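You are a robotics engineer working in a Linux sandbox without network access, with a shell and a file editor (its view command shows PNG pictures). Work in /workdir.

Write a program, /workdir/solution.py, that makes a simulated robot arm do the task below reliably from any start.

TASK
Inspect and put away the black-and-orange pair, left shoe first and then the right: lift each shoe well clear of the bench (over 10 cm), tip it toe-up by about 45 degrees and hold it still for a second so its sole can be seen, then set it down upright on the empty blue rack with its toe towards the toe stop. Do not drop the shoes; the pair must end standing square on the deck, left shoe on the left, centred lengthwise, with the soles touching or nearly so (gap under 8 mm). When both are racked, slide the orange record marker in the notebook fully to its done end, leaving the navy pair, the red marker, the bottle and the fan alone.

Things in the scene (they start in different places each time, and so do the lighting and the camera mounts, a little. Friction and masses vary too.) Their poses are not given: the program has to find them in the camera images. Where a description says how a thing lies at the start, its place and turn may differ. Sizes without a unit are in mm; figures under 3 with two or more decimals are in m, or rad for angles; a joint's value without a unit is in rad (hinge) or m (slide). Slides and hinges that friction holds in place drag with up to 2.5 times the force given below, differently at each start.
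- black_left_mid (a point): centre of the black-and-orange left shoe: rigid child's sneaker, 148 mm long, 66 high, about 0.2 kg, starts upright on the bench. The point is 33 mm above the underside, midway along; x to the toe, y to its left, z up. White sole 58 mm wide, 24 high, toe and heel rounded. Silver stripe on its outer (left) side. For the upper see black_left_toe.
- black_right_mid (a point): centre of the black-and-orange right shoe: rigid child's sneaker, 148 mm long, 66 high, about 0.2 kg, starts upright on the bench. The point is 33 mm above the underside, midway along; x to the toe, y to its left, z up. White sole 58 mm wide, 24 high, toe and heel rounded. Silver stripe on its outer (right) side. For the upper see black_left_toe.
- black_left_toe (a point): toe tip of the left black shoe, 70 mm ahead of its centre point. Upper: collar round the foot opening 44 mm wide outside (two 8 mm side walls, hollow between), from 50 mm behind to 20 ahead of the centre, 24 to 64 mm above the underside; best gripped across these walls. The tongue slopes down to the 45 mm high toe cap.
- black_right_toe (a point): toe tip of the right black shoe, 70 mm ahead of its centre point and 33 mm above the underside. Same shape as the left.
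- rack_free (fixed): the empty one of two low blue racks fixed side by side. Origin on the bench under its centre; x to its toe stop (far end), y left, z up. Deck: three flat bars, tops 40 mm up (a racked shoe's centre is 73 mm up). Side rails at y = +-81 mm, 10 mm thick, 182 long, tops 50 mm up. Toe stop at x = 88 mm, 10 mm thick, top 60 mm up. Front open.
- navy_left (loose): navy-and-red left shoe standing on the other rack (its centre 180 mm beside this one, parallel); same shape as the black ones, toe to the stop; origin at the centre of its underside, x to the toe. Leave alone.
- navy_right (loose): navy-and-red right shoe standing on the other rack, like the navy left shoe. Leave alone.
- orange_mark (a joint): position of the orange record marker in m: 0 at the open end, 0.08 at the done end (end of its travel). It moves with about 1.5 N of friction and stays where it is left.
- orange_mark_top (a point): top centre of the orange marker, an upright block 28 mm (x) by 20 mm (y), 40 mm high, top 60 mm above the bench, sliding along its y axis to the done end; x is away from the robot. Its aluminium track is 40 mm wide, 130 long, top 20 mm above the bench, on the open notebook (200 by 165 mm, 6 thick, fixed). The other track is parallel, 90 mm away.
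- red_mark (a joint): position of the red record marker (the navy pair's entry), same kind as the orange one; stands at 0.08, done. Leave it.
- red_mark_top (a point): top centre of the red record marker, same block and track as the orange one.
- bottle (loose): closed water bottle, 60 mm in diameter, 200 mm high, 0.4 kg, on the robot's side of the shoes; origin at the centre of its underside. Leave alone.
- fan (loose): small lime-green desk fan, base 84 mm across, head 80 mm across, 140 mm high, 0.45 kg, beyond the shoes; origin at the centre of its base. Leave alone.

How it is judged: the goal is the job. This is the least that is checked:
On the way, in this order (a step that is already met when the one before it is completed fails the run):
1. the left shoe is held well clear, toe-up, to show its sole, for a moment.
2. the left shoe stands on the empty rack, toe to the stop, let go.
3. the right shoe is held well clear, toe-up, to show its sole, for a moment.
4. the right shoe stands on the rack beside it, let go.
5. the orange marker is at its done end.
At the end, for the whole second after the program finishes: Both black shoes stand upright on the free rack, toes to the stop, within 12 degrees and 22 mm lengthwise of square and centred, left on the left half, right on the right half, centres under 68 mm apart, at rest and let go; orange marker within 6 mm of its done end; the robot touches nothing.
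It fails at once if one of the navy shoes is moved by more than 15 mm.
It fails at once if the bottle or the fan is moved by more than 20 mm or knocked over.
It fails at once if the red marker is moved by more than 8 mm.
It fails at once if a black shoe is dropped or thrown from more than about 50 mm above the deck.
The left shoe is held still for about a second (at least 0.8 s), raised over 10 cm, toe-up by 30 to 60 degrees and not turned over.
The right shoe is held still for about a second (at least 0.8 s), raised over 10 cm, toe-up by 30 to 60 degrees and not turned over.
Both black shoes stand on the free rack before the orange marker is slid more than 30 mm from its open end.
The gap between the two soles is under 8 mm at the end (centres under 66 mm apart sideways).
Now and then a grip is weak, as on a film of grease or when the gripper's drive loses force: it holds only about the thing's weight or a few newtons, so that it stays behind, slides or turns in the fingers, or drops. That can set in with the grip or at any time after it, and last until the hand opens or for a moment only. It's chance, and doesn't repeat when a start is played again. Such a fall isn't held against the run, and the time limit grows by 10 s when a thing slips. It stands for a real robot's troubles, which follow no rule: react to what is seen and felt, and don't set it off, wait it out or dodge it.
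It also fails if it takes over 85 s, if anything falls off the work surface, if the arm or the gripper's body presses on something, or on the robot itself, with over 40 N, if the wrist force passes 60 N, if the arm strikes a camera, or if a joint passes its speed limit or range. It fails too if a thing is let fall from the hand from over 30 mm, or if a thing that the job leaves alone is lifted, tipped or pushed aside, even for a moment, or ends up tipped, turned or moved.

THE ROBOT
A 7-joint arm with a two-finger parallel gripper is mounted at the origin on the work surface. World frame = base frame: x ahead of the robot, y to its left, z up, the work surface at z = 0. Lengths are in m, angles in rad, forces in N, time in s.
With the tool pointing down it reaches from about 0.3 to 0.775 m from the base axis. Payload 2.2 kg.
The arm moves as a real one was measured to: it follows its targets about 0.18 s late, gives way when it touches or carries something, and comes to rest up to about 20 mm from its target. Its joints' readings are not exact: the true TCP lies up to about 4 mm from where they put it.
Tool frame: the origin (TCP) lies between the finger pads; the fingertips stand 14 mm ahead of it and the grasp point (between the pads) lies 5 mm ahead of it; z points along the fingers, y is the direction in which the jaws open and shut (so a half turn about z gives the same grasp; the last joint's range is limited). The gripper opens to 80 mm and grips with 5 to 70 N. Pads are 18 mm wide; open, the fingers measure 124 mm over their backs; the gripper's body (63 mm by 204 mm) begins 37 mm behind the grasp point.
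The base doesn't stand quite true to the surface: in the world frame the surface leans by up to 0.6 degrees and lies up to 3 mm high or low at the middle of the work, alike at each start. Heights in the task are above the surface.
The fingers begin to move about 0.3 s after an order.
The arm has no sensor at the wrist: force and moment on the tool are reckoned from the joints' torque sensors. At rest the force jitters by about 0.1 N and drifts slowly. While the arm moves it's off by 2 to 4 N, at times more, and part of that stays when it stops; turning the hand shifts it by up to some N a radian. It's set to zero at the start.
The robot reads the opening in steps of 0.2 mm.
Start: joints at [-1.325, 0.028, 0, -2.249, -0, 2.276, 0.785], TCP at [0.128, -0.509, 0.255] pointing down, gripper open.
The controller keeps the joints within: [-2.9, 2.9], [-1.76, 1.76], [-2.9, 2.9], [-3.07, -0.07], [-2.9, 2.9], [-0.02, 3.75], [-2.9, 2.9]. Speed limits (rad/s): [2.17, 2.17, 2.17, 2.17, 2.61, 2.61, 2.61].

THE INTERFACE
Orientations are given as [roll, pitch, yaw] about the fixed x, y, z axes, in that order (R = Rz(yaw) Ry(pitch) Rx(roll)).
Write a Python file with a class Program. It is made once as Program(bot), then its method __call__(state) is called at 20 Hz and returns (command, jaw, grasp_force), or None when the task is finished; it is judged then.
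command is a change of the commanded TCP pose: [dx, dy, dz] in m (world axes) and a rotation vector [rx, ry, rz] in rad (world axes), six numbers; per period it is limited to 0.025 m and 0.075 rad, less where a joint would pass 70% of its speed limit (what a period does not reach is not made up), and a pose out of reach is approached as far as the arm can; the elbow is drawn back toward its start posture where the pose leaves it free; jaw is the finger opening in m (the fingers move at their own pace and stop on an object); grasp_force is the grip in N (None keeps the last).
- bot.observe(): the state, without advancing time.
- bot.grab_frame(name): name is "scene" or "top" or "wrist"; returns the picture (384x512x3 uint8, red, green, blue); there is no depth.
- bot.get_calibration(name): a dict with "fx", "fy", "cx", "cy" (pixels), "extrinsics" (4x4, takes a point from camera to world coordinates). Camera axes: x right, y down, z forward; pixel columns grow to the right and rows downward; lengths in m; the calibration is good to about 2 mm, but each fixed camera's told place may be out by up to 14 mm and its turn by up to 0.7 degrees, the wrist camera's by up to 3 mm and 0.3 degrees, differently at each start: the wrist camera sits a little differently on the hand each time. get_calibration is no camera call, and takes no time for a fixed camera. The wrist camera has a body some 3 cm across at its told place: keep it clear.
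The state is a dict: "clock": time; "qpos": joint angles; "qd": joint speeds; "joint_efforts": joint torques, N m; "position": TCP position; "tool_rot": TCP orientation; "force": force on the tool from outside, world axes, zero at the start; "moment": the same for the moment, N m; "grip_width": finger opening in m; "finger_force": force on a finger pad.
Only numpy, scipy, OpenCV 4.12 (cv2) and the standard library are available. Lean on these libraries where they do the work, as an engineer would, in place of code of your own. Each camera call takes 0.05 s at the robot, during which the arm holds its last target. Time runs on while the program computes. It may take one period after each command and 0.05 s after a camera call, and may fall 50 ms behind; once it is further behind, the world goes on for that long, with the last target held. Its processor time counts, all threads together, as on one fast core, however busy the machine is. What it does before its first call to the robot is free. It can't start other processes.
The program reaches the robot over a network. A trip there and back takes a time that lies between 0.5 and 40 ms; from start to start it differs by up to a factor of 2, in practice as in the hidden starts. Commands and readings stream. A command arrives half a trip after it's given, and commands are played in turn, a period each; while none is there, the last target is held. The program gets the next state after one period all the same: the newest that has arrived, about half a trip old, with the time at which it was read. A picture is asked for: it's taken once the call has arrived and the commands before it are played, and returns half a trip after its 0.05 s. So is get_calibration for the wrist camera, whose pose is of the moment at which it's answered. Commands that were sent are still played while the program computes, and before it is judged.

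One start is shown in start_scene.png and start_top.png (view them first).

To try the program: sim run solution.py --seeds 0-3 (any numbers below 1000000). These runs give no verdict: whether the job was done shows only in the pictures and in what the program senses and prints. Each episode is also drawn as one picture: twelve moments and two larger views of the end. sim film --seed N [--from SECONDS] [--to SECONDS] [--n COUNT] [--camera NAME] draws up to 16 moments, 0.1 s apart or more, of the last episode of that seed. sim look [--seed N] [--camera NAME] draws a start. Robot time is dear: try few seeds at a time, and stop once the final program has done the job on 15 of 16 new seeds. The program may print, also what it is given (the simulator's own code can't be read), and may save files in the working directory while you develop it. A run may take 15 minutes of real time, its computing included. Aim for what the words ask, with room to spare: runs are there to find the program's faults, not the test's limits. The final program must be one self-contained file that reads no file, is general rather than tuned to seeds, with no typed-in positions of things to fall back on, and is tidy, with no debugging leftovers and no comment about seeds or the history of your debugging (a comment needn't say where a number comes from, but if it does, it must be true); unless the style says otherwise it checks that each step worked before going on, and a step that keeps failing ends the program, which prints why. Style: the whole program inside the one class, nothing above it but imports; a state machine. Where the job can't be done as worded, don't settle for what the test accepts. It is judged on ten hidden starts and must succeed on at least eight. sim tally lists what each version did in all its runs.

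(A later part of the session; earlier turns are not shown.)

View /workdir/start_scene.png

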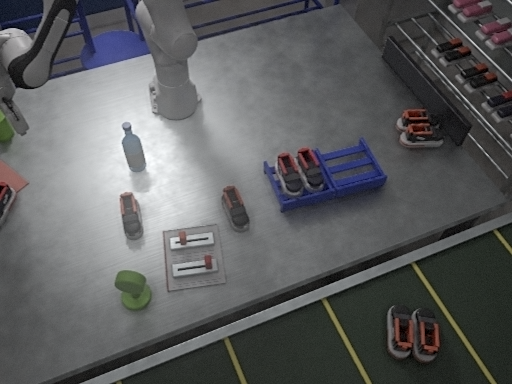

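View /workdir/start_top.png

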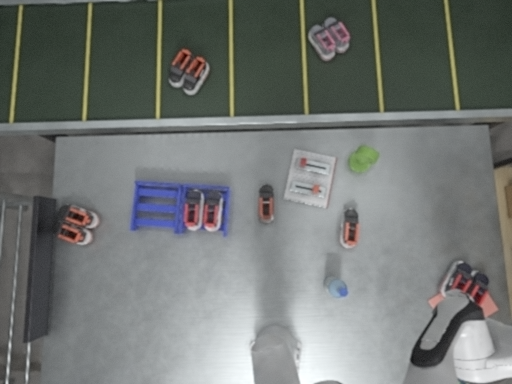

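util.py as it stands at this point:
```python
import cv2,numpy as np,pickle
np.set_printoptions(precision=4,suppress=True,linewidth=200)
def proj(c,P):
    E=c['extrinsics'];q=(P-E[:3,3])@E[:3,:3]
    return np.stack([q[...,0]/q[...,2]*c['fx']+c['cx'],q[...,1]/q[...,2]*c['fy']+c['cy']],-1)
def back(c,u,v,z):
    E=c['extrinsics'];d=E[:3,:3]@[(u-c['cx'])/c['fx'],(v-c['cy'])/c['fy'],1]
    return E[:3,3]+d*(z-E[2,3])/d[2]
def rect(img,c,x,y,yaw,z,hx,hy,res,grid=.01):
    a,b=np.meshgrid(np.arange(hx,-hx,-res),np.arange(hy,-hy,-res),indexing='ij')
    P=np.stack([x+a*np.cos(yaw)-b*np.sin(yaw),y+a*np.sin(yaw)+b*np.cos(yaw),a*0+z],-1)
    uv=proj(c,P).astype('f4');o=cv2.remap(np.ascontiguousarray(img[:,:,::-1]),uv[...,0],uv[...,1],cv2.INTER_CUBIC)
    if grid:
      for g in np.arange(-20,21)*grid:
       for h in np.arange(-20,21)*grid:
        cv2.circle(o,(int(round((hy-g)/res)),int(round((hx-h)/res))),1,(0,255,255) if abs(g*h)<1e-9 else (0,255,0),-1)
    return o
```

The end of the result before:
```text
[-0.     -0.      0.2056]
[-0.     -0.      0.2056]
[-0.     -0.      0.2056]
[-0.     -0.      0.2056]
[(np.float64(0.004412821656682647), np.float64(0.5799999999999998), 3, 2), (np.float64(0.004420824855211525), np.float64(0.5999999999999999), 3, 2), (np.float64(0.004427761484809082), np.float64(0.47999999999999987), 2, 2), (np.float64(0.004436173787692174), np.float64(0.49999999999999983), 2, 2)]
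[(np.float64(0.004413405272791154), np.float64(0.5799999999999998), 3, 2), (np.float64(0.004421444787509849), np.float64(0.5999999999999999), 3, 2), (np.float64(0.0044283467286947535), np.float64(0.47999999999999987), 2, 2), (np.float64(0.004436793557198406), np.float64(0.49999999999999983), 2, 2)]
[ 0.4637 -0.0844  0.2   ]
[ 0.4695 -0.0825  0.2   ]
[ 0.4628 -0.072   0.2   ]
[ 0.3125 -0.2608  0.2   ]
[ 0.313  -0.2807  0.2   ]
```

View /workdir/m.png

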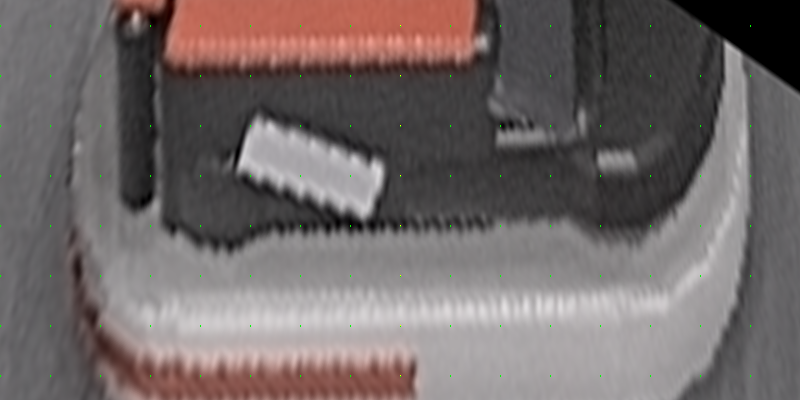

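```bash
cd /workdir; cat > t2.py <<'E'
from util import *
from scipy.optimize import least_squares
from scipy.spatial.transform import Rotation as Rot
for f in ('d/probe54909.pk','d/probe54906.pk'):
  L,_=pickle.load(open(f,'rb'));L=L[2:]
  s=cv2.SIFT_create(contrastThreshold=.01);m=np.full((384,512),255,'u1');m[305:,:170]=0;m[305:,425:]=0
  F=[s.detectAndCompute(cv2.cvtColor(l[1],7),m) for l in L];M=[]
  for i in range(len(L)):
   for j in range(i+1,len(L)):
    for a,b in cv2.BFMatcher().knnMatch(F[i][1],F[j][1],2):
      if a.distance<.75*b.distance:
        p,q=F[i][0][a.queryIdx].pt,F[j][0][a.trainIdx].pt
        if np.linalg.norm(back(L[i][2],*p,0)-back(L[j][2],*q,0))<.014: M.append((i,j,*p,*q))
  M=np.array(M);print(len(M),np.unique(M[:,:2],axis=0,return_counts=True))
  E=np.array([l[2]['extrinsics'] for l in L]);c=L[0][2]
  def bp(x,i,uv):
    n=(uv-[c['cx'],c['cy']])/c['fx'];n=n*(1+x[0]*(n**2).sum(1,keepdims=True))
    d=Rot.from_rotvec(x[2:5]).apply(np.c_[n,np.ones(len(n))]);i=i.astype(int)
    d=np.einsum('nij,nj->ni',E[i,:3,:3],d);o=E[i,:3,3]
    return (o+d*((x[1]-o[:,2])/d[:,2])[:,None])[:,:2]
  r=lambda x:(bp(x,M[:,0],M[:,2:4])-bp(x,M[:,1],M[:,4:6])).ravel()
  o=least_squares(r,np.zeros(5),loss='cauchy',f_scale=.001);print(o.x,np.median(abs(o.fun)),np.median(abs(r(np.zeros(5)))))
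E
python3 t2.py
```

```text
52 (array([[1., 2.],
       [2., 3.],
       [2., 4.],
       [3., 4.],
       [4., 5.],
       [5., 6.]]), array([ 2, 32,  1,  6,  6,  5]))
[-0.0397 -0.0016  0.021  -0.0277 -0.0358] 0.001642204481847681 0.0035158412494807334
15 (array([[1., 2.],
       [2., 3.],
       [2., 4.],
       [3., 4.],
       [4., 5.]]), array([1, 3, 3, 4, 4]))
[-0.0433 -0.0091  0.0073  0.0014 -0.0228] 0.001169784943237398 0.0038158297383876286
```

```bash
cd /workdir; cat > solution.py <<'E'
import cv2
import numpy as np
from scipy.spatial.transform import Rotation


class Program:
    """Inspects and racks the black-and-orange shoes, then slides the orange marker.

    A state machine: each state is a generator method that yields robot commands
    and returns the name of the next state.

    A hand pose is [x, y, z, yaw, tilt, roll]: all angles zero is fingers down with
    the camera ahead, and a positive tilt tips a held shoe toe-up.
    The pose of a thing is [x, y, z, yaw] of the centre of its underside.
    """

    PERIOD = 0.05
    SPEED, ACCEL, TURN_SPEED, TURN_ACCEL = 0.45, 1.4, 1.3, 4.0
    TRAVEL_Z = 0.26             # fingertips pass above the bottle
    CARRY_Z = 0.125             # underside of a carried shoe
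    SHOW_Z = 0.17               # the same when shown, which leaves the heel at 12 cm
    SHOW_TILT = np.radians(45)
    CAMERA_TILT = 0.358         # hand tilt at which the wrist camera looks straight down
    OPEN, GRIP_FORCE = 0.072, 45.0
    COLLAR_WIDTH, RIM_Z, DECK_Z = 0.044, 0.066, 0.040
    PAIR_SPACING = 0.0615
    MARKER_TRAVEL = 0.08
    MAX_TRIES = 4
    K1 = 0.0

    # Outlines seen from above, as rectangles (x0, x1, y0, y1) in mm.
    RIM = [(-48, 15, 14, 22), (-48, 15, -22, -14), (-60.5, -50, -17.5, 17.5), (-64.5, -60.5, -6, 6)]
    RACK = [(-66, -42, -81, 81), (-12, 12, -81, 81), (42, 66, -81, 81), (83, 93, -86, 86),
            (-91, 91, 76, 86), (-91, 91, -86, -76)]

    class Failure(Exception):
        """A step that cannot be completed; ends the program."""

    def __init__(self, bot):
        cv2.setNumThreads(1)
        self.bot = bot
        self.state = bot.observe()
        self.goal = self.hand_pose()
        self.lag = [self.goal.copy() for _ in range(4)]
        self.jaw, self.grip_force = self.OPEN, self.GRIP_FORCE
        self.lens = bot.get_calibration("wrist")
        self.mount = np.linalg.inv(self.tool_frame()) @ self.lens["extrinsics"]
        self.tries = {}
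        self.shoes, self.racked = {}, {}
        self.side = "left"
        self.machine = self.run()

    def __call__(self, state):
        self.state = state
        return next(self.machine, None)

    def run(self):
        name = "survey"
        try:
            while name != "done":
                self.say(name)
                name = yield from getattr(self, name)()
            self.say("job done")
        except self.Failure as reason:
            self.say(f"giving up: {reason}")

    def say(self, text):
        print(f"{self.state['clock']:5.1f} s  {text}")

    def retry(self, reason):
        """Counts a failed step, and ends the program if it keeps failing."""
        self.say(reason)
        self.tries[reason] = self.tries.get(reason, 0) + 1
        if self.tries[reason] >= self.MAX_TRIES:
            raise self.Failure(f"{reason}, {self.MAX_TRIES} times")

    # ------------------------------------------------------------------ geometry

    @staticmethod
    def rotation(pose):
        pose = np.asarray(pose)
        return Rotation.from_euler("xyz", np.stack([np.pi + pose[..., 5], -pose[..., 4], pose[..., 3]], -1))

    @staticmethod
    def to_world(thing, local):
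        return thing[:3] + np.asarray(local) @ Rotation.from_euler("z", thing[3]).as_matrix().T

    @staticmethod
    def to_local(thing, point):
        return (np.asarray(point)[..., :3] - thing[:3]) @ Rotation.from_euler("z", thing[3]).as_matrix()

    @staticmethod
    def wrap(angle):
        return (angle + np.pi) % (2 * np.pi) - np.pi

    def hand_pose(self):
        roll, pitch, yaw = self.state["tool_rot"]
        return np.r_[self.state["position"], yaw, -pitch, self.wrap(roll - np.pi)]

    def tool_frame(self):
        frame = np.eye(4)
        frame[:3, :3] = Rotation.from_euler("xyz", self.state["tool_rot"]).as_matrix()
        frame[:3, 3] = self.state["position"]
        return frame

    def holding_pose(self, shoe, grasp, tilt=0.0):
        """Hand pose that holds a shoe at a pose; grasp is the TCP's (x, z, tilt) on the shoe."""
        offset = Rotation.from_euler("yz", [-tilt, shoe[3]]).apply([grasp[0], 0, grasp[1]])
        return np.r_[shoe[:3] + offset, shoe[3], tilt + grasp[2], 0]

    def viewing_pose(self, point, yaw, roll=0.0):
        """Hand pose at travel height with a point in the middle of the wrist picture."""
        pose = np.r_[0, 0, self.TRAVEL_Z, yaw, self.CAMERA_TILT, roll]
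        turn = self.rotation(pose)
        eye, axis = pose[:3] + turn.apply(self.mount[:3, 3]), turn.apply(self.mount[:3, 2])
        pose[:2] = (point[:3] - eye - axis * (point[2] - eye[2]) / axis[2])[:2]
        return pose

    # -------------------------------------------------------------------- motion

    def step(self, goal, servo=(1, 1, 1)):
        """One period towards a goal, trimming out the error against a model of the arm's lag."""
        lag = self.lag
        lag[3] = lag[3] + 0.5 * (lag[2] - lag[3])
        lag[2] = lag[2] + 0.5 * (lag[1] - lag[2])
        lag[1], lag[0] = self.goal, goal
        actual = Rotation.from_euler("xyz", self.state["tool_rot"])
        shift_error = lag[3][:3] - self.state["position"]
        turn_error = (self.rotation(lag[3]) * actual.inv()).as_rotvec()
        shift = goal[:3] - self.goal[:3] + np.clip(0.15 * shift_error, -0.001, 0.001) * servo
        turn = (self.rotation(goal) * self.rotation(self.goal).inv()).as_rotvec()
        turn += np.clip(0.12 * turn_error, -0.004, 0.004) * max(servo)
        self.goal = np.array(goal)
        yield np.r_[shift, turn], self.jaw, self.grip_force

    def move(self, target, speed=SPEED, until=None):
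        """Straight move with smooth ends; returns True if `until` cut it short."""
        start, change = self.goal, target - self.goal
        length, angle = np.linalg.norm(change[:3]), np.linalg.norm(change[3:])
        duration = max(np.pi / 2 * max(length / speed, angle / self.TURN_SPEED),
                       np.pi * np.sqrt(max(length / self.ACCEL, angle / self.TURN_ACCEL) / 2))
        for phase in np.linspace(0, np.pi, int(duration / self.PERIOD) + 2)[1:]:
            yield from self.step(start + change * (1 - np.cos(phase)) / 2)
            if until and until():
                return True
        return False

    def wait(self, seconds, servo=(0, 0, 0)):
        for _ in range(round(seconds / self.PERIOD)):
            yield from self.step(self.goal, servo)

    def settle(self, tolerance, timeout=1.5):
        """Waits until the hand is within a tolerance of its goal and nearly still."""
        for _ in range(round(timeout / self.PERIOD)):
            yield from self.step(self.goal)
            error = np.linalg.norm(self.goal[:3] - self.state["position"])
            if error < tolerance and np.abs(self.state["qd"]).max() < 0.03:
                return

    def travel(self, target):
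        """Takes the empty hand up to travel height and over to a pose."""
        if self.goal[2] < self.TRAVEL_Z - 0.02:
            yield from self.move(np.r_[self.goal[:2], self.TRAVEL_Z, self.goal[3:]])
        yield from self.move(target)

    def look_from(self, pose):
        yield from self.travel(pose)
        yield from self.wait(0.45)
        return self.wrist_view()

    # ----------------------------------------------------------------- clearance

    def obstacles(self, skip=None):
        """Things as upright rounded boxes: (pose, half length, half width, rounding, height)."""
        found = [(self.bottle, 0, 0, 0.030, 0.165), (self.bottle, 0, 0, 0.017, 0.2),
                 (self.fan, 0, 0, 0.047, 0.14), (self.navy, 0.066, 0.056, 0, 0.106),
                 (self.navy, 0.093, 0.086, 0, 0.06)]
        if skip != "markers":
            found.append((self.notebook, 0.059, 0.05, 0, 0.06))
        found.append((self.rack, 0.093, 0.086, 0, 0.06))
        for side, shoe in self.shoes.items():
            if side != skip:
                found.append((shoe, 0.045, 0, 0.029, shoe[2] + self.RIM_Z))
        return found

    def distance(self, points, obstacles):
        """Distance from each point to the nearest obstacle."""
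        nearest = np.inf
        for pose, half_x, half_y, rounding, height in obstacles:
            outside = np.maximum(np.abs(self.to_local(pose, points)[..., :2]) - [half_x, half_y], 0)
            aside, above = np.linalg.norm(outside, axis=-1) - rounding, points[..., 2] - height
            gap = np.hypot(np.maximum(aside, 0), np.maximum(above, 0)) + np.minimum(np.maximum(aside, above), 0)
            nearest = np.minimum(nearest, gap)
        return nearest

    def clearance(self, poses, obstacles, grasp=None):
        """Least distance from hand, camera, wrist and any held shoe to the obstacles."""
        poses = np.atleast_2d(poses)
        balls = [(x, y, z, 0) for x in (-0.0315, 0, 0.0315) for y in np.linspace(-0.102, 0.102, 11)
                 for z in (-0.032, -0.098)]
        balls += [(0, side * (self.jaw / 2 + 0.008), z, 0.011) for side in (-1, 1) for z in (0.003, -0.02)]
        balls += [(0, 0, -0.14, 0.048), (0, 0, -0.2, 0.048), (0.06, 0, -0.135, 0.035), (*self.mount[:3, 3], 0.024)]
        if grasp is not None:
            to_tool = self.rotation([0, 0, 0, 0, grasp[2], 0]).inv()
            balls += [(*to_tool.apply([x - grasp[0], 0, 0.027 - grasp[1]]), 0.032) for x in (-0.045, 0, 0.045)]
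        balls = np.array(balls)
        turns = self.rotation(poses).as_matrix()
        points = poses[:, None, :3] + np.einsum("nij,bj->nbi", turns, balls[:, :3])
        hand = self.distance(points, obstacles) - balls[:, 3]
        axis = turns[:, :, 2]
        across = np.cross(axis, poses[:, :3] * [1, 1, 0])
        across /= np.linalg.norm(across, axis=1, keepdims=True)
        wrist = poses[:, :3] - 0.206 * axis + 0.088 * np.cross(axis, across)
        wrist = self.distance(np.array([wrist + side * across for side in (-0.06, 0, 0.06)]), obstacles) - 0.055
        return min(hand.min(), wrist.min())

    # -------------------------------------------------------------------- vision

    def wrist_view(self):
        image = self.bot.grab_frame("wrist")
        self.state = self.bot.observe()
        return image.astype(np.float32), dict(self.lens, extrinsics=self.tool_frame() @ self.mount, k1=self.K1)

    def top_view(self):
        return self.bot.grab_frame("top").astype(np.float32), dict(self.bot.get_calibration("top"), k1=0.0)

    @staticmethod
    def warmth(image):
        return np.maximum(image[..., 0] - image[..., 1:].max(-1), 0)

    @staticmethod
    def blueness(image):
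        return np.maximum(image[..., 2] - image[..., :2].max(-1), 0)

    @staticmethod
    def sample(view, points):
        """The picture's colours at a 2D array of world points (black where unseen)."""
        image, camera = view
        frame = camera["extrinsics"]
        seen = (points - frame[:3, 3]) @ frame[:3, :3]
        ray = seen[..., :2] / seen[..., 2:]
        ray = ray * (1 + camera["k1"] * np.minimum((ray ** 2).sum(-1, keepdims=True), 1))
        pixels = ray * [camera["fx"], camera["fy"]] + [camera["cx"], camera["cy"]]
        return cv2.remap(image, pixels.astype(np.float32), None, cv2.INTER_LINEAR)

    def plan_view(self, view, thing, height, half_size, step):
        """The picture laid on a level plane over a thing (x along columns), and the plane's points."""
        x, y = np.meshgrid(*(np.arange(-round(half / step), round(half / step) + 1) * step for half in half_size))
        points = self.to_world(thing, np.dstack([x, y, np.full_like(x, height)]))
        return self.sample(view, points), points

    @staticmethod
    def along_ray(view, point, height):
        """Where the line of sight through a point meets another height."""
        eye = view[1]["extrinsics"][:3, 3]
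        return eye + (point - eye) * (height - eye[2]) / (point[2] - eye[2])

    @staticmethod
    def blobs(mask, least):
        """Masks of the connected regions with at least so many pixels, largest first."""
        _, labels, stats, _ = cv2.connectedComponentsWithStats(mask.astype(np.uint8))
        areas = stats[1:, cv2.CC_STAT_AREA]
        return [labels == i + 1 for i in np.argsort(-areas)[:12] if areas[i] >= least]

    @staticmethod
    def draw(outline, half_size, step):
        """An outline drawn on the grid of plan_view, with soft edges."""
        x, y = (np.arange(-round(half / step), round(half / step) + 1) for half in half_size)
        picture = np.zeros((len(y), len(x)), np.float32)
        for x0, x1, y0, y1 in np.array(outline) / 1000 / step:
            cover = np.outer(np.clip(np.minimum(y - y0, y1 - y) + 0.5, 0, 1),
                             np.clip(np.minimum(x - x0, x1 - x) + 0.5, 0, 1))
            picture = np.minimum(picture + cover.astype(np.float32), 1)
        return picture

    def search(self, view, colour, outline, height, guess, reach, turns, step=0.002):
        """Best match of an outline around a guess; returns the pose and its correlation."""
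        size = np.abs(outline).max() / 1000 + 0.008
        template = self.draw(outline, (size, size), step)
        picture, points = self.plan_view(view, guess, height, (size + reach,) * 2, step)
        picture, half = colour(picture), len(template) // 2
        best = (guess, -1.0)
        for turn in turns:
            turned = cv2.warpAffine(template, cv2.getRotationMatrix2D((half, half), -np.degrees(turn), 1),
                                    template.shape)
            _, score, _, (column, row) = cv2.minMaxLoc(cv2.matchTemplate(picture, turned, cv2.TM_CCOEFF_NORMED))
            if score > best[1]:
                best = (np.r_[points[row + half, column + half, :2], guess[2], self.wrap(guess[3] + turn)], score)
        return best

    def refine(self, view, colour, outline, height, pose, step):
        """Aligns an outline finely; its apparent size gives its height. Returns pose and correlation."""
        size = np.abs(outline).reshape(-1, 2, 2).max((0, 2)) / 1000 + 0.006
        template = self.draw(outline, size, step)
        picture = colour(self.plan_view(view, pose, height, size + 10 * step, step)[0])
        try:
            score, warp = cv2.findTransformECC(template, picture, np.float32([[1, 0, 10], [0, 1, 10]]),
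                                               cv2.MOTION_AFFINE, (3, 30, 1e-4), None, 5)
        except cv2.error:
            return pose, 0.0
        middle = (np.array(template.shape[::-1]) - 1) / 2
        shift = (warp @ np.r_[middle, 1] - middle - 10) * step
        eye = view[1]["extrinsics"][:3, 3]
        scale = np.sqrt(np.linalg.det(warp[:, :2]))
        point = eye + (self.to_world(pose, [*shift, height]) - eye) / scale
        return np.r_[point[:2], point[2] - height, pose[3] + np.arctan2(warp[1, 0], warp[0, 0])], score

    def rim_colour(self, image):
        """Orange of the rim's top, without the darker lining below it."""
        warmth = self.warmth(image)
        rim_red = np.percentile(image[..., 0][warmth >= 0.6 * warmth.max()], 60)
        return warmth * np.clip(image[..., 0] / max(rim_red, 1) * 2 - 0.8, 0, 1)

    def locate_shoe(self, view, guess, reach=0.04, turn=0.3):
        """Pose of the upright shoe near a guess, or None."""
        pose, _ = self.search(view, self.warmth, self.RIM, self.RIM_Z, guess, reach, np.arange(-turn, turn + 0.01, 0.1))
        pose, score = self.refine(view, self.rim_colour, self.RIM, self.RIM_Z, pose, 0.0007)
        self.say(f"shoe {pose.round(4)} {score:.3f}")
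        return pose if score > 0.8 else None

    def stripe_contrast(self, view, shoe, sign):
        """Brightness where the stripe would be, over that of the wall around it."""
        along, across = np.meshgrid(np.linspace(-0.009, 0.009, 10), np.arange(-0.022, 0.0221, 0.001))
        wall = np.dstack([along - 0.018, np.full_like(along, sign * 0.022), 0.041 - 0.36 * along + across])
        profile = self.sample(view, self.to_world(shoe, wall)).min(-1).mean(1)
        return max(profile[i - 2:i + 3].mean() / (max(profile[i + 7:i + 11].mean(), 1) + 5) for i in range(19, 27))

    def find_markers(self, view, guess):
        """Top centres of the markers near the notebook, as (orange, red), or None."""
        picture, points = self.plan_view(view, guess, 0.04, (0.1, 0.1), 0.001)
        warmth = cv2.GaussianBlur(self.warmth(picture), (0, 0), 1)
        mask = cv2.morphologyEx(np.uint8(warmth > 0.4 * warmth.max()), cv2.MORPH_OPEN, np.ones((15, 15)))
        found = self.blobs(mask, 300)[:2]
        if len(found) < 2:
            return None
        found.sort(key=lambda blob: np.median((picture[..., 2] - picture[..., 1])[blob] / warmth[blob]))
        return [points[blob].mean(0) for blob in found]

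    def read_bench(self, view):
        """Rough poses of everything from the top picture; returns the two shoes, or None."""
        step = 0.002
        picture, points = self.plan_view(view, np.array([0.52, 0.07, 0, 0]), 0.05, (0.33, 0.58), step)
        blue, warm = (cv2.GaussianBlur(colour(picture), (0, 0), 1) for colour in (self.blueness, self.warmth))
        racks = self.blobs(cv2.morphologyEx(np.uint8(blue > 28), cv2.MORPH_CLOSE, np.ones((5, 5))), 3000)
        if not racks:
            return None
        centre, size, angle = cv2.minAreaRect(points[racks[0]][:, :2].astype(np.float32))
        both = np.r_[centre, 0, np.radians((angle + 45) % 90 - 45)]
        local = self.to_local(both, points)
        on_racks = (np.abs(local[..., :2]) < [0.105, 0.2]).all(-1)
        navy_side = np.sign((warm * local[..., 1])[on_racks].sum())
        self.navy = np.r_[self.to_world(both, [0, navy_side * 0.09, 0]), both[3]]
        self.rack = np.r_[self.to_world(both, [0, -navy_side * 0.09, 0]), both[3]]

        blue[on_racks] = warm[on_racks] = 0
        lime = np.minimum(picture[..., 1] - picture[..., 0], (picture[..., 1] - picture[..., 2]) / 2)
        caps, fans = self.blobs(blue > 0.65 * blue.max(), 40), self.blobs(lime > 16, 500)
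        if not caps or not fans:
            return None
        self.bottle = np.r_[self.along_ray(view, points[caps[0]].mean(0), 0.193)[:2], 0, 0]
        fan = points[fans[0]]
        outward = (fan.mean(0) - view[1]["extrinsics"][:3, 3]) * [1, 1, 0]
        outward /= np.linalg.norm(outward)
        base_edge = fan[np.argsort(fan @ outward)[:30]].mean(0)
        self.fan = np.r_[(self.along_ray(view, base_edge, 0.005) + 0.04 * outward)[:2], 0, 0]

        patches = cv2.morphologyEx(np.uint8(warm > 0.4 * warm.max()), cv2.MORPH_OPEN, np.ones((2, 2)))
        shoes, markers = [], []
        for blob in self.blobs(cv2.morphologyEx(patches, cv2.MORPH_CLOSE, np.ones((5, 5))), 70):
            centre, size, _ = cv2.minAreaRect(points[blob][:, :2].astype(np.float32))
            if max(size) > 0.058 and min(size) > 0.03:
                guess = np.r_[self.along_ray(view, np.r_[centre, 0.05], self.RIM_Z)[:2], 0, 0]
                shoes.append(self.search(view, self.shoe_colour, self.RIM, self.RIM_Z, guess, 0.036,
                                         np.arange(-np.pi, np.pi, 0.1)))
            elif min(size) > 0.014:
                markers.append(np.array(centre))
        if len(shoes) < 2 or len(markers) < 2:
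            return None
        self.notebook = self.notebook_pose(*sorted(markers[:2], key=lambda marker: marker[1]))
        return [pose for pose, _ in sorted(shoes, key=lambda match: -match[1])[:2]]

    def shoe_colour(self, image):
        return self.warmth(image)

    def notebook_pose(self, orange, red):
        """The notebook's pose from its markers, the orange one open and the red one done."""
        across = red - orange
        yaw = np.arctan2(across[1], across[0]) - np.arctan2(self.MARKER_TRAVEL, np.sign(across[0]) * 0.09)
        return np.r_[(orange + red)[:2] / 2, 0, yaw]
E
cat > t3.py <<'E'
from util import *
import time,glob
from solution import Program
A,_=pickle.load(open('d/probe54909.pk','rb'));B,_=pickle.load(open('d/probe54906.pk','rb'))
P=Program.__new__(Program);P.state={'clock':0}
cv2.setNumThreads(1)
cal=dict(A[0][2],k1=0);O=[]
ims=[cv2.imread(f'looks/top{i}.png')[:,:,::-1] for i in range(10,40)]
for im in ims:
    t=time.time();S=P.read_bench((im.astype('f4'),cal));t=time.time()-t
    o=cv2.resize(im[:,:,::-1],None,fx=2,fy=2)
    if S is None: print('fail');S=[]
    P.shoes=dict(enumerate(S))
    for pose,hx,hy,r,h in P.obstacles():
        pts=P.to_world(pose,[[a*(hx+r),b*(hy+r),h] for a,b in((1,0),(0,0),(1,0),(1,1),(-1,1),(-1,-1),(1,-1))])
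        cv2.polylines(o,[np.int32(proj(cal,pts)*2)],True,(0,255,255) if pose is P.rack else (0,0,255))
    print(round(t,2),P.rack,P.notebook,P.bottle[:2],P.fan[:2],*S)
    O.append(cv2.resize(o[210:610,220:840],None,fx=.6,fy=.6,interpolation=cv2.INTER_AREA))
cv2.imwrite('m2.png',np.vstack([np.hstack(O[i:i+5]) for i in range(0,30,5)]))
for L in(A,B):
    S=P.read_bench((L[0][1].astype('f4'),dict(L[0][2],k1=0)));print(S,P.bottle,P.rack)
    for l in L[3:]:
        v=(l[1].astype('f4'),dict(l[2],k1=0))
        for s in S:
            uv=proj(l[2],s[:3]+[0,0,.06])
            if 0<uv[0]<512 and 0<uv[1]<384:
                t=time.time();p=P.locate_shoe(v,s);t=time.time()-t
                if p is not None: print(uv,t,P.stripe_contrast(v,p,1),P.stripe_contrast(v,p,-1))
E
python3 t3.py
```

View /workdir/m2.png

```text
0.29 [ 0.601   0.2967  0.     -0.1201] [0.653  0.055  0.     0.0708] [ 0.334  -0.1791] [ 0.7254 -0.2355] [ 0.46   -0.0859  0.      0.6584] [ 0.5414 -0.3004  0.      0.5584]
0.24 [ 0.3712  0.232   0.     -0.1107] [ 0.6115 -0.0105  0.      0.1599] [ 0.2959 -0.1591] [ 0.699  -0.2881] [ 0.4188 -0.0918  0.     -0.4416] [ 0.5521 -0.2284  0.     -0.1416]
0.23 [ 0.5831  0.5396  0.     -0.1008] [ 0.5858  0.179   0.     -0.1305] [0.5473 0.1866] [ 0.6987 -0.255 ] [ 0.4589 -0.0964  0.      0.1584] [ 0.4883 -0.2864  0.     -0.4416]
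0.24 [ 0.5627  0.14    0.     -0.0487] [ 0.6605 -0.128   0.     -0.1386] [ 0.3533 -0.2312] [ 0.7242 -0.2977] [ 0.4659 -0.0054  0.     -0.0416] [ 0.5399 -0.2658  0.     -0.0416]
0.23 [0.5772 0.4378 0.     0.038 ] [0.6755 0.0375 0.     0.1681] [ 0.3435 -0.1708] [ 0.7206 -0.2936] [ 0.5004 -0.2255  0.     -0.4416] [ 0.5349 -0.1052  0.     -0.4416]
fail
0.16 [ 0.5274  0.4211  0.     -0.1149] [0.6755 0.0375 0.     0.1681] [ 0.3011 -0.261 ] [ 0.7771 -0.3068]
0.28 [ 0.587   0.1706  0.     -0.025 ] [ 0.637  -0.1155  0.      0.1205] [ 0.348  -0.2276] [ 0.6871 -0.3055] [ 0.462  -0.0014  0.     -0.0416] [ 0.4827 -0.2809  0.     -0.1416]
0.22 [ 0.591   0.3895  0.     -0.0666] [ 0.618  -0.161   0.     -0.4386] [ 0.3133 -0.2533] [ 0.7197 -0.3459] [ 0.4661  0.0353  0.     -0.4416] [ 0.5445 -0.3335  0.     -0.2416]
0.22 [ 0.6083  0.3968  0.     -0.1279] [ 0.6745 -0.0645  0.     -0.092 ] [ 0.3353 -0.2566] [ 0.7254 -0.3321] [ 0.5087 -0.2093  0.     -0.7416] [ 0.4511 -0.0734  0.     -0.0416]
0.22 [ 0.5216  0.3195  0.     -0.1055] [ 0.5985 -0.063   0.      0.2187] [ 0.2973 -0.2148] [ 0.7116 -0.2839] [ 0.3873 -0.1336  0.     -0.5416] [ 0.5567 -0.267   0.      0.6584]
fail
0.15 [0.491 0.403 0.    0.   ] [ 0.5985 -0.063   0.      0.2187] [ 0.2974 -0.2136] [ 0.7304 -0.234 ]
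0.23 [ 0.5085  0.4628  0.     -0.0997] [ 0.6205 -0.0115  0.      0.0641] [0.4626 0.1514] [ 0.7201 -0.2555] [ 0.4707 -0.1455  0.     -1.2416] [ 0.5498 -0.2687  0.     -0.0416]
0.23 [0.526  0.395  0.     0.0196] [ 0.6545 -0.1765  0.     -0.1954] [ 0.2709 -0.2474] [ 0.6819 -0.356 ] [0.5058 0.0191 0.     0.7584] [ 0.4485 -0.3829  0.     -0.3416]
0.3 [ 0.5465  0.4761  0.     -0.1194] [ 0.694  -0.072   0.     -0.1339] [ 0.3117 -0.1642] [ 0.703  -0.2566] [ 0.4946 -0.0638  0.      0.2584] [ 0.4778 -0.2604  0.      0.5584]
0.34 [ 0.5094  0.2026  0.     -0.0233] [ 0.5325 -0.17    0.     -0.2334] [ 0.2755 -0.2541] [ 0.6878 -0.3307] [ 0.5403  0.0257  0.     -0.5416] [ 0.4305 -0.3707  0.     -0.4416]
0.25 [ 0.5453  0.4083  0.     -0.012 ] [ 0.641  -0.0455  0.     -0.0189] [ 0.3504 -0.2364] [ 0.8209 -0.3036] [ 0.5234 -0.3216  0.     -0.2416] [0.461  0.063  0.     0.3584]
0.24 [0.472 0.156 0.    0.   ] [ 0.6209 -0.0828  0.     -0.308 ] [ 0.3205 -0.2165] [ 0.7143 -0.2923] [ 0.4464 -0.0168  0.      0.8584] [ 0.5557 -0.2573  0.      0.7584]
0.25 [ 0.6312  0.3655  0.     -0.0749] [ 0.677  -0.0265  0.      0.1989] [ 0.3231 -0.2391] [ 0.7643 -0.2862] [0.4607 0.0353 0.     0.2584] [ 0.5875 -0.276   0.     -0.3416]
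0.22 [ 0.5205  0.3921  0.     -0.1194] [ 0.5565 -0.15    0.     -0.4411] [ 0.3265 -0.2146] [ 0.7343 -0.2753] [ 0.4558  0.0512  0.     -0.6416] [ 0.4542 -0.2944  0.      0.0584]
0.34 [ 0.4155  0.2035  0.     -0.0233] [ 0.6335 -0.055   0.      0.0377] [0.477 0.461] [ 0.7476 -0.2968] [ 0.4231  0.0023  0.     -0.4416] [ 0.454  -0.278   0.      0.6584]
0.26 [0.383  0.54   0.     0.0222] [0.5161 0.1754 0.     0.2829] [0.3866 0.1866] [ 0.7451 -0.2561] [ 0.4589 -0.088   0.      0.8584] [ 0.571  -0.2086  0.      0.4584]
0.32 [0.582 0.209 0.    0.   ] [0.6405 0.0215 0.     0.0958] [0.5018 0.4723] [ 0.6817 -0.234 ] [0.4271 0.0045 0.     0.1584] [ 0.4299 -0.2426  0.      0.5584]
0.28 [ 0.4431  0.3639  0.     -0.0312] [ 0.6525  0.001   0.     -0.1022] [ 0.336  -0.2318] [ 0.768  -0.2386] [ 0.4881 -0.1349  0.     -0.6416] [ 0.491  -0.2859  0.     -0.4416]
0.25 [ 0.439   0.3042  0.     -0.0977] [0.6685 0.027  0.     0.1484] [ 0.3467 -0.2334] [ 0.7415 -0.3019] [ 0.484  -0.1426  0.     -0.5416] [ 0.5039 -0.283   0.     -0.6416]
fail
0.08 [0.543 0.097 0.    0.   ] [0.6685 0.027  0.     0.1484] [ 0.3467 -0.2334] [ 0.7415 -0.3019]
0.3 [0.4012 0.4822 0.     0.0794] [ 0.585  -0.1145  0.     -0.1217] [0.4277 0.1687] [ 0.7329 -0.2723] [0.4109 0.0743 0.     0.2584] [ 0.5162 -0.3577  0.     -0.5416]
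0.26 [ 0.5771  0.2664  0.     -0.0624] [ 0.679  -0.0035  0.     -0.1262] [ 0.3289 -0.1652] [ 0.6847 -0.2785] [ 0.4122 -0.0612  0.     -0.4416] [ 0.5606 -0.2143  0.      0.5584]
0.22 [0.6295 0.1694 0.     0.0384] [ 0.653  -0.108   0.      0.0274] [ 0.3365 -0.1977] [ 0.717  -0.2769] [ 0.4588 -0.0225  0.      1.0584] [ 0.4706 -0.2957  0.     -0.5416]
0.29 [0.464 0.282 0.    0.   ] [ 0.682  -0.043   0.     -0.0409] [ 0.349  -0.2093] [ 0.7368 -0.2973] [ 0.4946 -0.1088  0.     -0.8416] [ 0.4748 -0.3243  0.      0.4584]
0.25 [ 0.5125  0.2747  0.     -0.0564] [ 0.6385 -0.067   0.     -0.2512] [ 0.353  -0.2125] [ 0.7105 -0.393 ] [ 0.4021 -0.1053  0.     -0.3416] [ 0.4923 -0.3577  0.     -0.9416]
[array([ 0.4014, -0.1228,  0.    ,  0.4584]), array([ 0.4936, -0.3559,  0.    , -0.3416])] [ 0.3006 -0.2429  0.      0.    ] [0.5485 0.2759 0.     0.0915]
  0.0 s  shoe [ 0.4152 -0.1301 -0.0402  0.429 ] 0.958
[  3.4225 299.3633] 0.03732728958129883 0.744109 2.855298
  0.0 s  shoe [ 0.4045 -0.15   -0.0071  0.4471] 0.981
[184.292  151.7473] 0.02299809455871582 0.9681386 1.0440307
  0.0 s  shoe [ 0.4907 -0.3905 -0.0072 -0.3124] 0.893
[456.6071  39.5553] 0.023952960968017578 2.269705 0.82955325
  0.0 s  shoe [ 0.4051 -0.1475 -0.0052  0.4451] 0.978
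[189.2669 241.575 ] 0.0238800048828125 0.62629694 1.838992
  0.0 s  shoe [ 0.4908 -0.3866 -0.0042 -0.3117] 0.825
[469.3843 147.0896] 0.024261474609375 2.2716768 1.1018434
  0.0 s  shoe [ 0.4024 -0.1472 -0.0011  0.4553] 0.963
[399.9762 251.7217] 0.023364543914794922 0.98292077 0.9914646
[array([0.4731, 0.0734, 0.    , 0.7584]), array([ 0.5424, -0.1703,  0.    , -0.1416])] [ 0.4721 -0.0696  0.      0.    ] [ 0.5331  0.4591  0.     -0.0768]
  0.0 s  shoe [ 0.525  -0.1808 -0.0074 -0.1917] 0.981
[242.8754  81.5762] 0.029963970184326172 0.90008765 0.91737926
  0.0 s  shoe [ 0.4616  0.0632 -0.008   0.6951] 0.983
[180.7207 172.7753] 0.030562162399291992 0.46270123 2.2023904
  0.0 s  shoe [ 0.5196 -0.1837 -0.0066 -0.1772] 0.773
  0.0 s  shoe [ 0.459   0.0642 -0.0008  0.6993] 0.976
[421.6651 169.3084] 0.030091285705566406 1.1521816 1.0216447
```

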